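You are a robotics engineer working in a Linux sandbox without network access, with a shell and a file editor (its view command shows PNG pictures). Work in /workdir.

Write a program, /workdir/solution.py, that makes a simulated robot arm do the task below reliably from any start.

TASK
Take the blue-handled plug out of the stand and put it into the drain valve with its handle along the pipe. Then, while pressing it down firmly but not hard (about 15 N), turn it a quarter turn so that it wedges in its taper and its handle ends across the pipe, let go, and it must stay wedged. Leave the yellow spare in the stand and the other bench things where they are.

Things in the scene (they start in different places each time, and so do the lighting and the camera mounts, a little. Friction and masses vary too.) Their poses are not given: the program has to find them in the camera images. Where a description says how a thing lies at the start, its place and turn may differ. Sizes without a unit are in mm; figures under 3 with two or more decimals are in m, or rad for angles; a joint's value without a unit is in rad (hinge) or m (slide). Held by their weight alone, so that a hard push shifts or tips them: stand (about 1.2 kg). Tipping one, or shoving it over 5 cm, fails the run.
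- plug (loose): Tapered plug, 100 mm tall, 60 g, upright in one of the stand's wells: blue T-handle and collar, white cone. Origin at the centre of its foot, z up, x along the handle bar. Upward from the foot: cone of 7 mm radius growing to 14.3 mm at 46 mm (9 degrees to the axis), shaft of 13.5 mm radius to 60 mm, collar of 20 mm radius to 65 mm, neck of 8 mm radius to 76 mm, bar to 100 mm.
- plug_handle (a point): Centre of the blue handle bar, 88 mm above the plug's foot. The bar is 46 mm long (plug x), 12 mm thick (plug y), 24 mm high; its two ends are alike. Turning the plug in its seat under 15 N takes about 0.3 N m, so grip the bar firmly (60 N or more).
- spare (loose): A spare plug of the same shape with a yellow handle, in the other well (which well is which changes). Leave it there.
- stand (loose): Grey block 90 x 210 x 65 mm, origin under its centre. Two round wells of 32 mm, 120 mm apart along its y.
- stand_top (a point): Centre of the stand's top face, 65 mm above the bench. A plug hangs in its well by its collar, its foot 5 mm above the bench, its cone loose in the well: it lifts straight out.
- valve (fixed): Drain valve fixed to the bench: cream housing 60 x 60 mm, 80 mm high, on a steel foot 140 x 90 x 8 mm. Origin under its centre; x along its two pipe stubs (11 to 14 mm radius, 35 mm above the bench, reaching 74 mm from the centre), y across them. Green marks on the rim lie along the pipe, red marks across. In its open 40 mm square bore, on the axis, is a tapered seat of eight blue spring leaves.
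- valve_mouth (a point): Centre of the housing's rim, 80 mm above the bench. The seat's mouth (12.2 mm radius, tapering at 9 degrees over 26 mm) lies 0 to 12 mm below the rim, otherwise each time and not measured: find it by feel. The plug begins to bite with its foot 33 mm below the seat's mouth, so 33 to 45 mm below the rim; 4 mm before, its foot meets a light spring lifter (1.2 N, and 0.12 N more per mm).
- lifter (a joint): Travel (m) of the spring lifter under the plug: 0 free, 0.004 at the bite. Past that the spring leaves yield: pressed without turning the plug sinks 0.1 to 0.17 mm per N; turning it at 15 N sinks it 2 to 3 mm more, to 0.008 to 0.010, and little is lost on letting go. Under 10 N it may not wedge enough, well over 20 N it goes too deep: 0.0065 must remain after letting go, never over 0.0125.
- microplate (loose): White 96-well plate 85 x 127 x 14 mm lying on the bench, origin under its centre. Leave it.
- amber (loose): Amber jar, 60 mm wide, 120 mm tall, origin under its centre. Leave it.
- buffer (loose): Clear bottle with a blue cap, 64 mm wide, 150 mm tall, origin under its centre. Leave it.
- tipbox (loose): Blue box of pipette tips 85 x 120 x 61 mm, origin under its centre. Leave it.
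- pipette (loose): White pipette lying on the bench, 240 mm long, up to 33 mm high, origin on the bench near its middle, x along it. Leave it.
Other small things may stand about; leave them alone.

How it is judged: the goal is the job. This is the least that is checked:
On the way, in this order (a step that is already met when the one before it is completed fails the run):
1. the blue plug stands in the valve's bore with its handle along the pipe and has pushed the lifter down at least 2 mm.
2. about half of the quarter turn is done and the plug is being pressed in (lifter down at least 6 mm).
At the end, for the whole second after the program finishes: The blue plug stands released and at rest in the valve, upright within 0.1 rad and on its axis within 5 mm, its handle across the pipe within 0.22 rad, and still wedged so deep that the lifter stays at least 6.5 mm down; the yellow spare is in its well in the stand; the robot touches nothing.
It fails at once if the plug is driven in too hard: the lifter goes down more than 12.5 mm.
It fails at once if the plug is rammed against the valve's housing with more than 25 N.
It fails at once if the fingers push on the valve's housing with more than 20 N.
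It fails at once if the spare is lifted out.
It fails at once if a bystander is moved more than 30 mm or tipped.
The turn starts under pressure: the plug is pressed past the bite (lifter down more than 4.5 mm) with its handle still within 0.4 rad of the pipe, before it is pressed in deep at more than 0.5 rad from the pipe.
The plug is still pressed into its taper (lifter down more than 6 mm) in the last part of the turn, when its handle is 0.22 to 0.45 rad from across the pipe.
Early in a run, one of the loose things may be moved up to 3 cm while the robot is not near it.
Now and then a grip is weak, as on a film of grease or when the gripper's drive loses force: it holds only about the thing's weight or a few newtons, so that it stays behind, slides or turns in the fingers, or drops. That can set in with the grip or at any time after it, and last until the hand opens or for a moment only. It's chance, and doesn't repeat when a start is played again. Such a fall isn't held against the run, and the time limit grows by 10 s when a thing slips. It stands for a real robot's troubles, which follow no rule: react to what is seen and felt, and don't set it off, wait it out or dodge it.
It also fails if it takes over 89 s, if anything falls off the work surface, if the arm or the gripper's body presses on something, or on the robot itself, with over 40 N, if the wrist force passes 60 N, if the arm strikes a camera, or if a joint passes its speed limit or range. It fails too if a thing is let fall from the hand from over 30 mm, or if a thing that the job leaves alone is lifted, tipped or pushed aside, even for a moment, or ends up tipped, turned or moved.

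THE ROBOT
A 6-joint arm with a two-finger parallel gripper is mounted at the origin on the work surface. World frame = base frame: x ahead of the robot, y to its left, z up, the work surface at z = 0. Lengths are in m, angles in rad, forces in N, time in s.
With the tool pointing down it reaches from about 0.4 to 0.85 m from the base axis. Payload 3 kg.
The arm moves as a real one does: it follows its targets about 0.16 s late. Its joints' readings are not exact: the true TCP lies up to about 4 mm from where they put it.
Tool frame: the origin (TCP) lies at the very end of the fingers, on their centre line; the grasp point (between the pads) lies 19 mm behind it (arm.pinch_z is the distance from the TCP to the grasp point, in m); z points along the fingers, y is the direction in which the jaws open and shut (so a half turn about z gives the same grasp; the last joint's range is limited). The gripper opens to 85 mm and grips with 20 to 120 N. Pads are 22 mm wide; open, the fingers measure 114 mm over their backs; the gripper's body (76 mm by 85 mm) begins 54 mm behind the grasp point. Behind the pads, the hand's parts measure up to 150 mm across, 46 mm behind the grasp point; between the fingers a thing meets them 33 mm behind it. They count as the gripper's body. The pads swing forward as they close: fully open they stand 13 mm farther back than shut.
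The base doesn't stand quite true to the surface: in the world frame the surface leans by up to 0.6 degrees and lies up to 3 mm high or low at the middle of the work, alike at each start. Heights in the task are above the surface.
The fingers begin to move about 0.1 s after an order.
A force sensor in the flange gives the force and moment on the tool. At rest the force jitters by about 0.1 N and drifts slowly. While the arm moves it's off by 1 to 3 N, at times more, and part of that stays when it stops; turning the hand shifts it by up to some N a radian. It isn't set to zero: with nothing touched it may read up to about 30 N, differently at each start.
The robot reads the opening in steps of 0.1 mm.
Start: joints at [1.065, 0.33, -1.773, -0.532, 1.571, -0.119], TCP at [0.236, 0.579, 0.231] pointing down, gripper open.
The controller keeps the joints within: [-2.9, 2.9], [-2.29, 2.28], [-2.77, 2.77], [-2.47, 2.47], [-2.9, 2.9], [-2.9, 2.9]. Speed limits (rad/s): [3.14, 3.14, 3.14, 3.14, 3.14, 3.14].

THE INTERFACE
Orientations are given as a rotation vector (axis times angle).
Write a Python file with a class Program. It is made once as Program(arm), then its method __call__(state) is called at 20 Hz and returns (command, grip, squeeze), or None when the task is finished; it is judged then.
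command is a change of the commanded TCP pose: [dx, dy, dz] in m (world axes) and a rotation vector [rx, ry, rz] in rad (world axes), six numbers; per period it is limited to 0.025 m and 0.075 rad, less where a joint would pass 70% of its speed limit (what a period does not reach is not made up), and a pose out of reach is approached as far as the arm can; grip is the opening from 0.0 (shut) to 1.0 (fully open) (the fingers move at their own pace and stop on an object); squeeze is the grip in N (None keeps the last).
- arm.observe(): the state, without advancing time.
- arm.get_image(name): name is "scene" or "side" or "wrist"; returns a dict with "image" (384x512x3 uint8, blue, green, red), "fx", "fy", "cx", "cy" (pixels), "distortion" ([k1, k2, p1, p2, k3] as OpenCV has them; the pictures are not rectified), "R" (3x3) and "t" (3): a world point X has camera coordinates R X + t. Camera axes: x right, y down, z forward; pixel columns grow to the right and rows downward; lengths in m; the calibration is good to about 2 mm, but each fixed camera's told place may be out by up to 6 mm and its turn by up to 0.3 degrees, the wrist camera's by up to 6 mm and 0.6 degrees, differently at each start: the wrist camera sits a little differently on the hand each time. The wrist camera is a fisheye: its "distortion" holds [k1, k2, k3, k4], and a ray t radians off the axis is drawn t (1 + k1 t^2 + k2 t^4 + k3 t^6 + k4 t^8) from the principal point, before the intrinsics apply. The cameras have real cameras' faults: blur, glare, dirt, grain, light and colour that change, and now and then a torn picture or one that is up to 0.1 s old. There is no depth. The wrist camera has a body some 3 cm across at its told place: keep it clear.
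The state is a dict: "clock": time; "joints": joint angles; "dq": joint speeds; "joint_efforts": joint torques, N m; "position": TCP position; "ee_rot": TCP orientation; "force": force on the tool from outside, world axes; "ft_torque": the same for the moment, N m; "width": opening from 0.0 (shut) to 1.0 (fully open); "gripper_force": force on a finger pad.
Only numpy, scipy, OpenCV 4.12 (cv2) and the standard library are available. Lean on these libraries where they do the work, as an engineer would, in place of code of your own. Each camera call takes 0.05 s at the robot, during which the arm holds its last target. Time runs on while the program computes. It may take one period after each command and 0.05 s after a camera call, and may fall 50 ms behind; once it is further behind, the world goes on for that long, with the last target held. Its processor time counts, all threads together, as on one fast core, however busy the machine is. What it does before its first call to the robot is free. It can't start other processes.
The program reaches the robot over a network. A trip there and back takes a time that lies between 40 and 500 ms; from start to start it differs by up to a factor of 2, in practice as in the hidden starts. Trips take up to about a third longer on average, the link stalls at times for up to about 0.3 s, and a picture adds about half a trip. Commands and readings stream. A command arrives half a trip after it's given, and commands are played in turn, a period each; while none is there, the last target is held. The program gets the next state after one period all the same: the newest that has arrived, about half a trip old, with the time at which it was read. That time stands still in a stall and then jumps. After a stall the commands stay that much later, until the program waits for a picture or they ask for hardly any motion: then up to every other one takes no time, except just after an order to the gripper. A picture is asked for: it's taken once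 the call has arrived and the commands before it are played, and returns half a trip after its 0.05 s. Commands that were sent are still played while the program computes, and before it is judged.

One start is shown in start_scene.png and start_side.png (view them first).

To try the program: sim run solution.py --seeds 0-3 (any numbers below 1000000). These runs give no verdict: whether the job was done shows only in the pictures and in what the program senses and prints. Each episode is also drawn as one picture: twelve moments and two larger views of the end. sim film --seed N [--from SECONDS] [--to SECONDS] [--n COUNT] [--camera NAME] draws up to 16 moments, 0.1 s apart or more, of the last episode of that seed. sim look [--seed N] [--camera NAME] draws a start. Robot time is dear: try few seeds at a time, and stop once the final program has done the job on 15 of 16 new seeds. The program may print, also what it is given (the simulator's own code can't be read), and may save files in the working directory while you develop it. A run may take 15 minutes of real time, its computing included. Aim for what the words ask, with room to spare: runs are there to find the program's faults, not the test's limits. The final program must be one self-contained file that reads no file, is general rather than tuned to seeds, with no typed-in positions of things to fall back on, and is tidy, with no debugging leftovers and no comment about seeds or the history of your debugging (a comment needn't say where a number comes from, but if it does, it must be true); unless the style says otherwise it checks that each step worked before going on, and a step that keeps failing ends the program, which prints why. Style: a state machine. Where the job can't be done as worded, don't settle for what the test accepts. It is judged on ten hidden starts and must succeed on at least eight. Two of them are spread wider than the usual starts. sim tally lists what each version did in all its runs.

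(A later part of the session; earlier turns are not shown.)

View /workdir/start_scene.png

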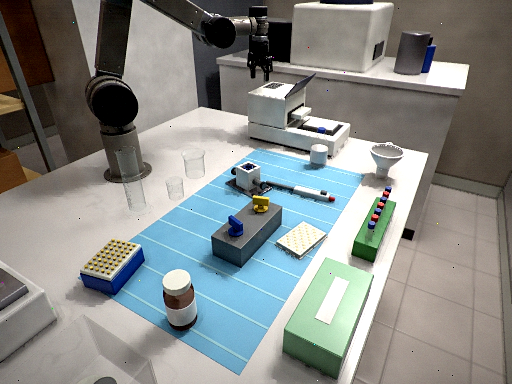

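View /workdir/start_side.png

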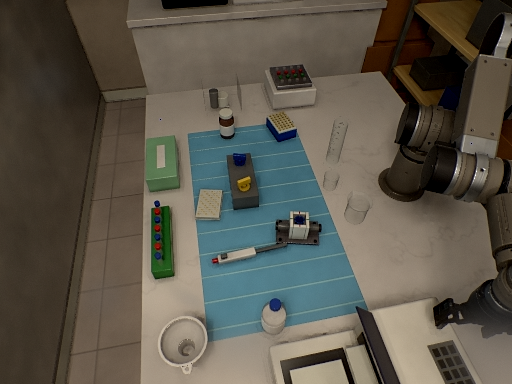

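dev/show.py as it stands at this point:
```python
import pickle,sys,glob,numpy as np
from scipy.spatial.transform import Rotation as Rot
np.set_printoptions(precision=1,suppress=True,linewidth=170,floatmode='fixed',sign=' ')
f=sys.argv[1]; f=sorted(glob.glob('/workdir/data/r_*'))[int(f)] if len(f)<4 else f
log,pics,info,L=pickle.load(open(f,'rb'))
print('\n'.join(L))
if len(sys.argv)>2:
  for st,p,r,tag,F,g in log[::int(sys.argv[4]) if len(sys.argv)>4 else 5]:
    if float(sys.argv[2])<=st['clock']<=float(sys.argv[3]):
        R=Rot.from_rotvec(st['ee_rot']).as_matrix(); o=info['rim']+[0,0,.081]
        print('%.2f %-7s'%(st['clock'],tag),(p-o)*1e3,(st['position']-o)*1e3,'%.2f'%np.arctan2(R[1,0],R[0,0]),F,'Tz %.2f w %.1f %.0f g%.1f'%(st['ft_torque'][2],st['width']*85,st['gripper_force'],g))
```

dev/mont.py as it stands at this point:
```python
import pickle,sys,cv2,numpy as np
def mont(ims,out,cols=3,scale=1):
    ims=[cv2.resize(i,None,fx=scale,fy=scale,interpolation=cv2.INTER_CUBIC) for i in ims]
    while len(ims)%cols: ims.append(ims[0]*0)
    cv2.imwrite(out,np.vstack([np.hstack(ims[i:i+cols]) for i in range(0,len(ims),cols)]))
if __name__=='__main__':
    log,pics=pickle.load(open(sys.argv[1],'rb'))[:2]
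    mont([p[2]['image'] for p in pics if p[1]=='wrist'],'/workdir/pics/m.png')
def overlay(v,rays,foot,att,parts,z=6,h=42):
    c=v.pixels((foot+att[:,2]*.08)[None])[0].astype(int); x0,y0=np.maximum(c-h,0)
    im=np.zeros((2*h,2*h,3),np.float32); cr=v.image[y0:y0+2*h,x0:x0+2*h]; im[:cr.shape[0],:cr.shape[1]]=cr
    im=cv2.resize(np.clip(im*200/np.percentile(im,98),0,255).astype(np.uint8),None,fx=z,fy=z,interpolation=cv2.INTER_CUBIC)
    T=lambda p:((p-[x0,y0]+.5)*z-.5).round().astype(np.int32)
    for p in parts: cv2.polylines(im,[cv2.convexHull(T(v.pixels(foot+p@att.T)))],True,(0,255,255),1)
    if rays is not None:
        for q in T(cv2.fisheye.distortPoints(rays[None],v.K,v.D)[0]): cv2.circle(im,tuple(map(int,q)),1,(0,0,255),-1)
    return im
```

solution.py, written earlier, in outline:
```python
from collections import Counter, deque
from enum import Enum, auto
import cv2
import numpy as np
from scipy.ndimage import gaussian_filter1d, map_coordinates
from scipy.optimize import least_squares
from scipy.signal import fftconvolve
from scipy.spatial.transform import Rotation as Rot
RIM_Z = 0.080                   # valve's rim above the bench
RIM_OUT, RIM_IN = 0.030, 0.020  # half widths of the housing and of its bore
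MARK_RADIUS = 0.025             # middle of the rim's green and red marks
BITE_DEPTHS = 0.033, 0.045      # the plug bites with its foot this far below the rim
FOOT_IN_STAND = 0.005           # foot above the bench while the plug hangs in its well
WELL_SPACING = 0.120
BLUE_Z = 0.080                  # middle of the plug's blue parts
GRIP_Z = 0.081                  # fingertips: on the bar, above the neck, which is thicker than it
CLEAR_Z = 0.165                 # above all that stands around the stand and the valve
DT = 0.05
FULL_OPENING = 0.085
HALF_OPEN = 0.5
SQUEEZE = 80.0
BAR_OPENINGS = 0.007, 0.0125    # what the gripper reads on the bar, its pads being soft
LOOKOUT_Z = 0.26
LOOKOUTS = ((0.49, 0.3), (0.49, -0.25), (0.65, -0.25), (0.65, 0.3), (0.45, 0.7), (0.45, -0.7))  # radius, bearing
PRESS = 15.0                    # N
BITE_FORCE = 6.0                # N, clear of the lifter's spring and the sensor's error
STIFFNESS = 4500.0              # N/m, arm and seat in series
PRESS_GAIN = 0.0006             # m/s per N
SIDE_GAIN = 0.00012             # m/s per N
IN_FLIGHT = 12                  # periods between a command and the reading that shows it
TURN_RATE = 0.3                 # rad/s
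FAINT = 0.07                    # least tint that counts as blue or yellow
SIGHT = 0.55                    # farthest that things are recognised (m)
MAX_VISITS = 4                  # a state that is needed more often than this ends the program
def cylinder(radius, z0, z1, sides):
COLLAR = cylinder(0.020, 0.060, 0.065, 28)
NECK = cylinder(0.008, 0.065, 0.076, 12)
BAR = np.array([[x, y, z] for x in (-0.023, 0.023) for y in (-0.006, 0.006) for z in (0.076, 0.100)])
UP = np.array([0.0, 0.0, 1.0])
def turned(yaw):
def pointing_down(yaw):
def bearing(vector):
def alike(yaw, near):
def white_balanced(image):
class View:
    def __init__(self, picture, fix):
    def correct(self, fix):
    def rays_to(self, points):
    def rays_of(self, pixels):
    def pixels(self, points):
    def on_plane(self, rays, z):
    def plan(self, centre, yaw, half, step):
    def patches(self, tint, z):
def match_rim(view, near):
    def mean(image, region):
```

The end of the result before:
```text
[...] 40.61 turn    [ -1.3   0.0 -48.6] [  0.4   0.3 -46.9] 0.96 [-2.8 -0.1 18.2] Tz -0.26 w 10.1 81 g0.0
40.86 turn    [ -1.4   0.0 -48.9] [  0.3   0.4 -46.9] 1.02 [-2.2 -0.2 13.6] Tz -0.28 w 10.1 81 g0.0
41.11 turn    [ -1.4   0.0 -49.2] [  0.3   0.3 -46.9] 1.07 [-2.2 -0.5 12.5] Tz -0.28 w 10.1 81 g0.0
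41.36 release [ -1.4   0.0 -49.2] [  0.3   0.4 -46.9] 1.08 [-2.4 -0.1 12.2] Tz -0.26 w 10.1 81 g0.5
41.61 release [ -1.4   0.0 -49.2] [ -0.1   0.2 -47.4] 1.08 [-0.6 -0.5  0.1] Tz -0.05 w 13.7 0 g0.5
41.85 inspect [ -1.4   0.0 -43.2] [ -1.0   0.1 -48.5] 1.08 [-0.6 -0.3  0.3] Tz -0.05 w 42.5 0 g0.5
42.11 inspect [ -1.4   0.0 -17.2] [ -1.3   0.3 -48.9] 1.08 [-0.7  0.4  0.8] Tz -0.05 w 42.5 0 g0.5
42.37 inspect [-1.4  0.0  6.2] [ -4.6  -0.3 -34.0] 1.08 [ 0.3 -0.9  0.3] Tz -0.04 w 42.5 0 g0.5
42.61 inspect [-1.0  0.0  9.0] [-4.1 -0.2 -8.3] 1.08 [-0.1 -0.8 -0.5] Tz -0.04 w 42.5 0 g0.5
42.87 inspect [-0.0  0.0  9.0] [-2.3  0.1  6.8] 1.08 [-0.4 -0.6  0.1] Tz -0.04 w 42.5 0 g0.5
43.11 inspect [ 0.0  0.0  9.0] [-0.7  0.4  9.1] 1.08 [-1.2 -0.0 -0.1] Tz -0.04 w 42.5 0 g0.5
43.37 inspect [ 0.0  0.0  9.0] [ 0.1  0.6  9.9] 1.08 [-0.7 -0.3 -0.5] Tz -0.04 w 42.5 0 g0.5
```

```bash
cd /workdir; python3 dev/show.py -2 30 37 2; cat > dev/t8.py <<'E'
import pickle,glob,sys
sys.path.insert(0,'/workdir')
from solution import *
from mont import *
ims=[]
for f in sorted(glob.glob('/workdir/data/r_*'))[-2:]:
    log,pics,I,L=pickle.load(open(f,'rb'))
    for p in pics[-5:]:
        v=View(p[2],I['fix']); 
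        if p[0]=='inspect':
            foot=np.r_[I['rim'][:2],I['bite_z']-.004]; yaw=I['across']; r=blue_outline(v,foot+.08*UP)
        else: foot=p[3]['position']-.081*UP; yaw=bearing(Rot.from_rotvec(p[5]).apply([1,0,0])); r=None
        ims.append(overlay(v,r,foot,turned(yaw).as_matrix(),(COLLAR,BAR),4,50))
mont(ims,'/workdir/pics/m.png',5)
E
cd dev; python3 t8.py
```

View /workdir/pics/m.png

```text
find_valve@0.4
fit_plug (array([ 0.6476, -0.1462,  0.0031]), 3.561353605672857, 0.0005948034564742327)
measure_valve@3.1
fit_valve (array([0.4636, 0.2295, 0.0812]), 0.10319056330003964, array([-0.0018, -0.0003, -0.0044, -0.001 ,  0.0021, -0.0044]), array([0.0001, 0.0001, 0.0002, 0.0002]))
find_plug@11.2
fit_plug (array([ 0.6452, -0.1475,  0.0046]), 0.4566253118949305, 0.0003116686337519372)
grasp@14.0
fit_plug (array([ 0.645 , -0.1477,  0.0009]), 0.457503675611185, 0.0004404844419116573)
collar_edge (0.0020000000000000226, 0.1514003)
lift@16.8
collar_edge (0.0030000000000000235, 0.15452051)
carry@18.1
collar_edge (0.004500000000000025, 0.16787842)
insert@23.4
turn@31.9
release@39.5
inspect@40.0
fit_plug (array([0.4636, 0.2252, 0.0285]), 1.6814586071931754, 0.0002034233560440922)
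30.05 insert  [  0.0   0.0 -41.0] [  0.4   0.2 -39.3] 0.10 [ 1.5  0.4  3.2] Tz -0.01 w 10.2 79 g0.0
30.15 insert  [  0.0   0.0 -41.3] [  0.4   0.2 -39.6] 0.10 [ 1.5  0.5  3.5] Tz -0.01 w 10.2 79 g0.0
30.25 insert  [  0.0   0.0 -41.5] [  0.4   0.2 -39.8] 0.10 [ 1.8  0.6  3.8] Tz -0.01 w 10.2 79 g0.0
30.36 insert  [  0.0   0.0 -41.7] [  0.4   0.2 -40.1] 0.10 [ 2.2  0.3  4.1] Tz 0.00 w 10.2 79 g0.0
30.45 insert  [  0.0   0.0 -42.0] [  0.4   0.2 -40.3] 0.10 [ 2.5  0.3  4.5] Tz -0.02 w 10.2 79 g0.0
30.55 insert  [  0.1   0.0 -42.2] [  0.4   0.2 -40.5] 0.10 [ 2.3  0.1  5.2] Tz -0.01 w 10.2 79 g0.0
30.64 insert  [  0.1   0.0 -42.3] [  0.5   0.2 -40.7] 0.10 [ 1.9  0.2  6.4] Tz -0.01 w 10.2 80 g0.0
30.76 insert  [  0.1   0.0 -42.4] [  0.5   0.3 -40.9] 0.10 [ 1.4 -0.1  7.8] Tz -0.01 w 10.2 80 g0.0
30.86 insert  [  0.1   0.0 -42.5] [  0.6   0.3 -41.0] 0.10 [ 0.9 -0.4  9.0] Tz -0.01 w 10.2 80 g0.0
30.94 insert  [  0.1   0.0 -42.6] [  0.6   0.3 -41.2] 0.10 [ 0.5 -0.7  9.9] Tz 0.00 w 10.2 80 g0.0
31.06 insert  [  0.1  -0.0 -42.6] [  0.7   0.3 -41.3] 0.10 [ 0.4 -1.0 10.7] Tz -0.01 w 10.2 80 g0.0
31.13 insert  [  0.1  -0.0 -42.7] [  0.7   0.3 -41.3] 0.10 [-0.0 -1.2 11.3] Tz -0.01 w 10.2 80 g0.0
31.26 insert  [  0.1  -0.0 -42.8] [  0.7   0.3 -41.4] 0.10 [-0.3 -1.2 11.3] Tz -0.01 w 10.2 80 g0.0
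31.35 insert  [  0.1  -0.0 -42.9] [  0.7   0.3 -41.5] 0.10 [-0.6 -1.5 11.8] Tz -0.01 w 10.2 80 g0.0
31.46 insert  [  0.1  -0.0 -42.9] [  0.7   0.3 -41.5] 0.10 [-0.6 -1.5 12.3] Tz -0.01 w 10.2 80 g0.0
31.55 insert  [  0.1  -0.0 -43.0] [  0.7   0.3 -41.5] 0.10 [-0.7 -1.3 12.5] Tz -0.01 w 10.2 80 g0.0
31.65 insert  [  0.1  -0.0 -43.0] [  0.8   0.3 -41.6] 0.10 [-1.1 -1.6 13.0] Tz 0.01 w 10.2 80 g0.0
31.75 insert  [  0.1  -0.0 -43.0] [  0.8   0.3 -41.6] 0.10 [-1.0 -1.9 13.3] Tz 0.00 w 10.2 80 g0.0
31.84 insert  [  0.1  -0.0 -43.0] [  0.8   0.3 -41.7] 0.10 [-1.2 -1.9 13.6] Tz -0.02 w 10.2 80 g0.0
31.95 turn    [  0.1  -0.1 -43.0] [  0.8   0.3 -41.7] 0.10 [-1.2 -2.0 14.0] Tz 0.00 w 10.2 81 g0.0
32.05 turn    [  0.1  -0.1 -43.0] [  0.8   0.3 -41.7] 0.10 [-1.3 -1.9 13.8] Tz 0.01 w 10.2 81 g0.0
32.16 turn    [  0.1  -0.1 -43.1] [  0.8   0.3 -41.7] 0.10 [-1.4 -2.0 13.9] Tz 0.00 w 10.2 81 g0.0
32.26 turn    [  0.1  -0.1 -43.1] [  0.8   0.3 -41.7] 0.10 [-1.5 -2.0 13.9] Tz -0.02 w 10.2 81 g0.0
32.35 turn    [  0.1  -0.1 -43.2] [  0.8   0.3 -41.8] 0.11 [-0.8 -1.7 12.2] Tz -0.05 w 10.2 80 g0.0
32.44 turn    [  0.1  -0.1 -43.3] [  0.7   0.3 -41.8] 0.13 [-0.4 -0.9 11.4] Tz -0.09 w 10.2 80 g0.0
32.55 turn    [  0.1  -0.1 -43.5] [  0.7   0.3 -41.9] 0.15 [ 0.3 -0.6  9.8] Tz -0.10 w 10.2 80 g0.0
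32.65 turn    [  0.1  -0.1 -43.7] [  0.6   0.3 -42.0] 0.18 [ 1.0 -0.1 10.6] Tz -0.10 w 10.2 80 g0.0
32.75 turn    [  0.1  -0.1 -43.8] [  0.7   0.3 -42.1] 0.21 [ 0.9  0.5  9.5] Tz -0.10 w 10.2 80 g0.0
32.86 turn    [  0.1  -0.1 -43.9] [  0.8   0.3 -42.2] 0.23 [-0.6 -0.6 10.7] Tz -0.12 w 10.2 80 g0.0
32.96 turn    [  0.1  -0.1 -43.9] [  0.8   0.3 -42.3] 0.25 [-1.6 -0.9 12.2] Tz -0.12 w 10.2 80 g0.0
33.05 turn    [  0.0  -0.1 -43.8] [  0.9   0.4 -42.3] 0.27 [-2.2 -0.8 12.5] Tz -0.11 w 10.2 80 g0.0
33.14 turn    [  0.0  -0.1 -43.8] [  0.9   0.4 -42.4] 0.28 [-3.3 -1.1 13.4] Tz -0.13 w 10.2 80 g0.0
33.26 turn    [ -0.0  -0.1 -43.9] [  1.0   0.4 -42.5] 0.30 [-2.8 -1.1 12.4] Tz -0.12 w 10.2 80 g0.0
33.35 turn    [ -0.0  -0.1 -44.0] [  0.9   0.4 -42.5] 0.32 [-2.9 -1.7 11.3] Tz -0.14 w 10.2 80 g0.0
33.45 turn    [ -0.0  -0.1 -44.0] [  0.8   0.3 -42.6] 0.34 [-1.1 -0.5 15.0] Tz -0.11 w 10.2 81 g0.0
33.55 turn    [ -0.0  -0.1 -44.1] [  0.7   0.3 -42.7] 0.37 [  0.4   0.2  13.2] Tz -0.15 w 10.2 80 g0.0
33.63 turn    [ -0.0  -0.1 -44.2] [  0.6   0.3 -42.8] 0.39 [  0.6   1.7  11.4] Tz -0.16 w 10.2 80 g0.0
33.75 turn    [ -0.0  -0.1 -44.5] [  0.6   0.3 -42.7] 0.42 [ 1.3  1.4  8.0] Tz -0.16 w 10.2 80 g0.0
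33.85 turn    [ -0.0  -0.1 -44.7] [  0.6   0.3 -42.7] 0.44 [ 0.9  2.6  7.7] Tz -0.16 w 10.2 80 g0.0
33.95 turn    [ -0.0  -0.1 -45.0] [  0.6   0.3 -42.7] 0.47 [ 1.3  1.8  6.9] Tz -0.15 w 10.2 80 g0.0
34.06 turn    [ -0.0  -0.1 -44.8] [  0.8   0.3 -42.8] 0.50 [-1.4  0.5 15.2] Tz -0.14 w 10.2 81 g0.0
34.15 turn    [ -0.1  -0.1 -44.5] [  0.9   0.4 -42.9] 0.51 [-3.2  0.0 18.0] Tz -0.14 w 10.2 81 g0.0
34.25 turn    [ -0.1  -0.1 -44.1] [  1.0   0.4 -43.0] 0.52 [-4.8 -0.2 20.2] Tz -0.13 w 10.2 82 g0.0
34.34 turn    [ -0.1  -0.1 -43.9] [  1.0   0.4 -43.1] 0.53 [-4.9 -0.3 19.3] Tz -0.13 w 10.2 81 g0.0
34.44 turn    [ -0.2  -0.1 -44.0] [  1.0   0.4 -43.1] 0.54 [-5.0 -0.4 15.5] Tz -0.18 w 10.2 81 g0.0
34.54 turn    [ -0.2  -0.1 -44.3] [  1.0   0.4 -43.1] 0.56 [-4.0 -0.4 12.0] Tz -0.19 w 10.2 80 g0.0
34.66 turn    [ -0.3  -0.1 -44.8] [  0.9   0.4 -43.2] 0.59 [-4.2 -0.0  9.9] Tz -0.19 w 10.2 80 g0.0
34.75 turn    [ -0.3  -0.1 -45.0] [  0.9   0.4 -43.2] 0.62 [-4.6  0.2  9.6] Tz -0.19 w 10.2 80 g0.0
34.85 turn    [ -0.3  -0.1 -45.2] [  1.0   0.4 -43.1] 0.64 [-4.6  0.2  8.8] Tz -0.20 w 10.2 80 g0.0
34.95 turn    [ -0.4  -0.1 -44.9] [  0.8   0.4 -43.3] 0.67 [-2.3  1.3 15.6] Tz -0.20 w 10.2 81 g0.0
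35.06 turn    [ -0.4  -0.1 -44.6] [  0.7   0.3 -43.4] 0.69 [-1.8  2.1 15.7] Tz -0.19 w 10.2 81 g0.0
35.16 turn    [ -0.4  -0.0 -44.5] [  0.7   0.3 -43.4] 0.71 [-1.5  2.2 11.9] Tz -0.20 w 10.2 81 g0.0
35.25 turn    [ -0.4  -0.0 -44.7] [  0.6   0.3 -43.4] 0.73 [-0.9  2.4 11.8] Tz -0.20 w 10.2 81 g0.0
35.35 turn    [ -0.4  -0.0 -44.9] [  0.6   0.3 -43.4] 0.74 [-0.1  2.5 11.5] Tz -0.20 w 10.2 80 g0.0
35.46 turn    [ -0.4   0.0 -45.2] [  0.6   0.3 -43.4] 0.77 [-1.0  2.9 10.2] Tz -0.21 w 10.2 80 g0.0
35.55 turn    [ -0.4   0.0 -45.5] [  0.6   0.3 -43.4] 0.79 [-1.0  3.2 10.1] Tz -0.22 w 10.2 80 g0.0
35.65 turn    [ -0.4   0.1 -45.6] [  0.6   0.3 -43.4] 0.82 [-0.9  2.6  9.8] Tz -0.20 w 10.2 80 g0.0
35.74 turn    [ -0.4   0.1 -45.6] [  0.6   0.3 -43.4] 0.84 [-0.5  2.8  9.4] Tz -0.22 w 10.2 80 g0.0
35.84 turn    [ -0.4   0.1 -45.2] [  0.7   0.4 -43.5] 0.86 [-3.0  2.3 17.3] Tz -0.19 w 10.2 81 g0.0
35.95 turn    [ -0.4   0.1 -44.8] [  0.8   0.4 -43.6] 0.88 [-5.2  1.8 20.7] Tz -0.17 w 10.2 82 g0.0
36.06 turn    [ -0.5   0.1 -44.5] [  0.8   0.4 -43.7] 0.89 [-5.2  1.5 20.6] Tz -0.18 w 10.2 82 g0.0
36.16 turn    [ -0.5   0.1 -44.6] [  0.8   0.4 -43.7] 0.91 [-5.3  1.6 16.7] Tz -0.21 w 10.2 81 g0.0
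36.25 turn    [ -0.6   0.1 -44.8] [  0.8   0.4 -43.7] 0.93 [-5.2  2.1 14.5] Tz -0.21 w 10.2 81 g0.0
36.36 turn    [ -0.6   0.2 -45.1] [  0.8   0.4 -43.7] 0.95 [-5.0  2.3 12.5] Tz -0.21 w 10.2 80 g0.0
36.45 turn    [ -0.7   0.2 -45.4] [  0.8   0.4 -43.7] 0.98 [-5.2  1.8 11.7] Tz -0.24 w 10.2 80 g0.0
36.56 turn    [ -0.7   0.2 -45.5] [  0.8   0.4 -43.7] 1.01 [-4.6  2.1 10.5] Tz -0.24 w 10.2 80 g0.0
36.66 turn    [ -0.8   0.2 -45.6] [  0.8   0.4 -43.8] 1.04 [-5.5  2.3 10.9] Tz -0.21 w 10.2 80 g0.0
36.76 turn    [ -0.8   0.2 -45.2] [  0.7   0.3 -43.8] 1.06 [-3.2  2.6 17.0] Tz -0.24 w 10.2 81 g0.0
36.85 turn    [ -0.8   0.2 -44.9] [  0.6   0.3 -43.9] 1.09 [-2.9  3.1 16.5] Tz -0.24 w 10.2 81 g0.0
36.94 turn    [ -0.8   0.3 -44.8] [  0.5   0.3 -43.9] 1.11 [-1.3  3.5 16.5] Tz -0.22 w 10.2 81 g0.0
```

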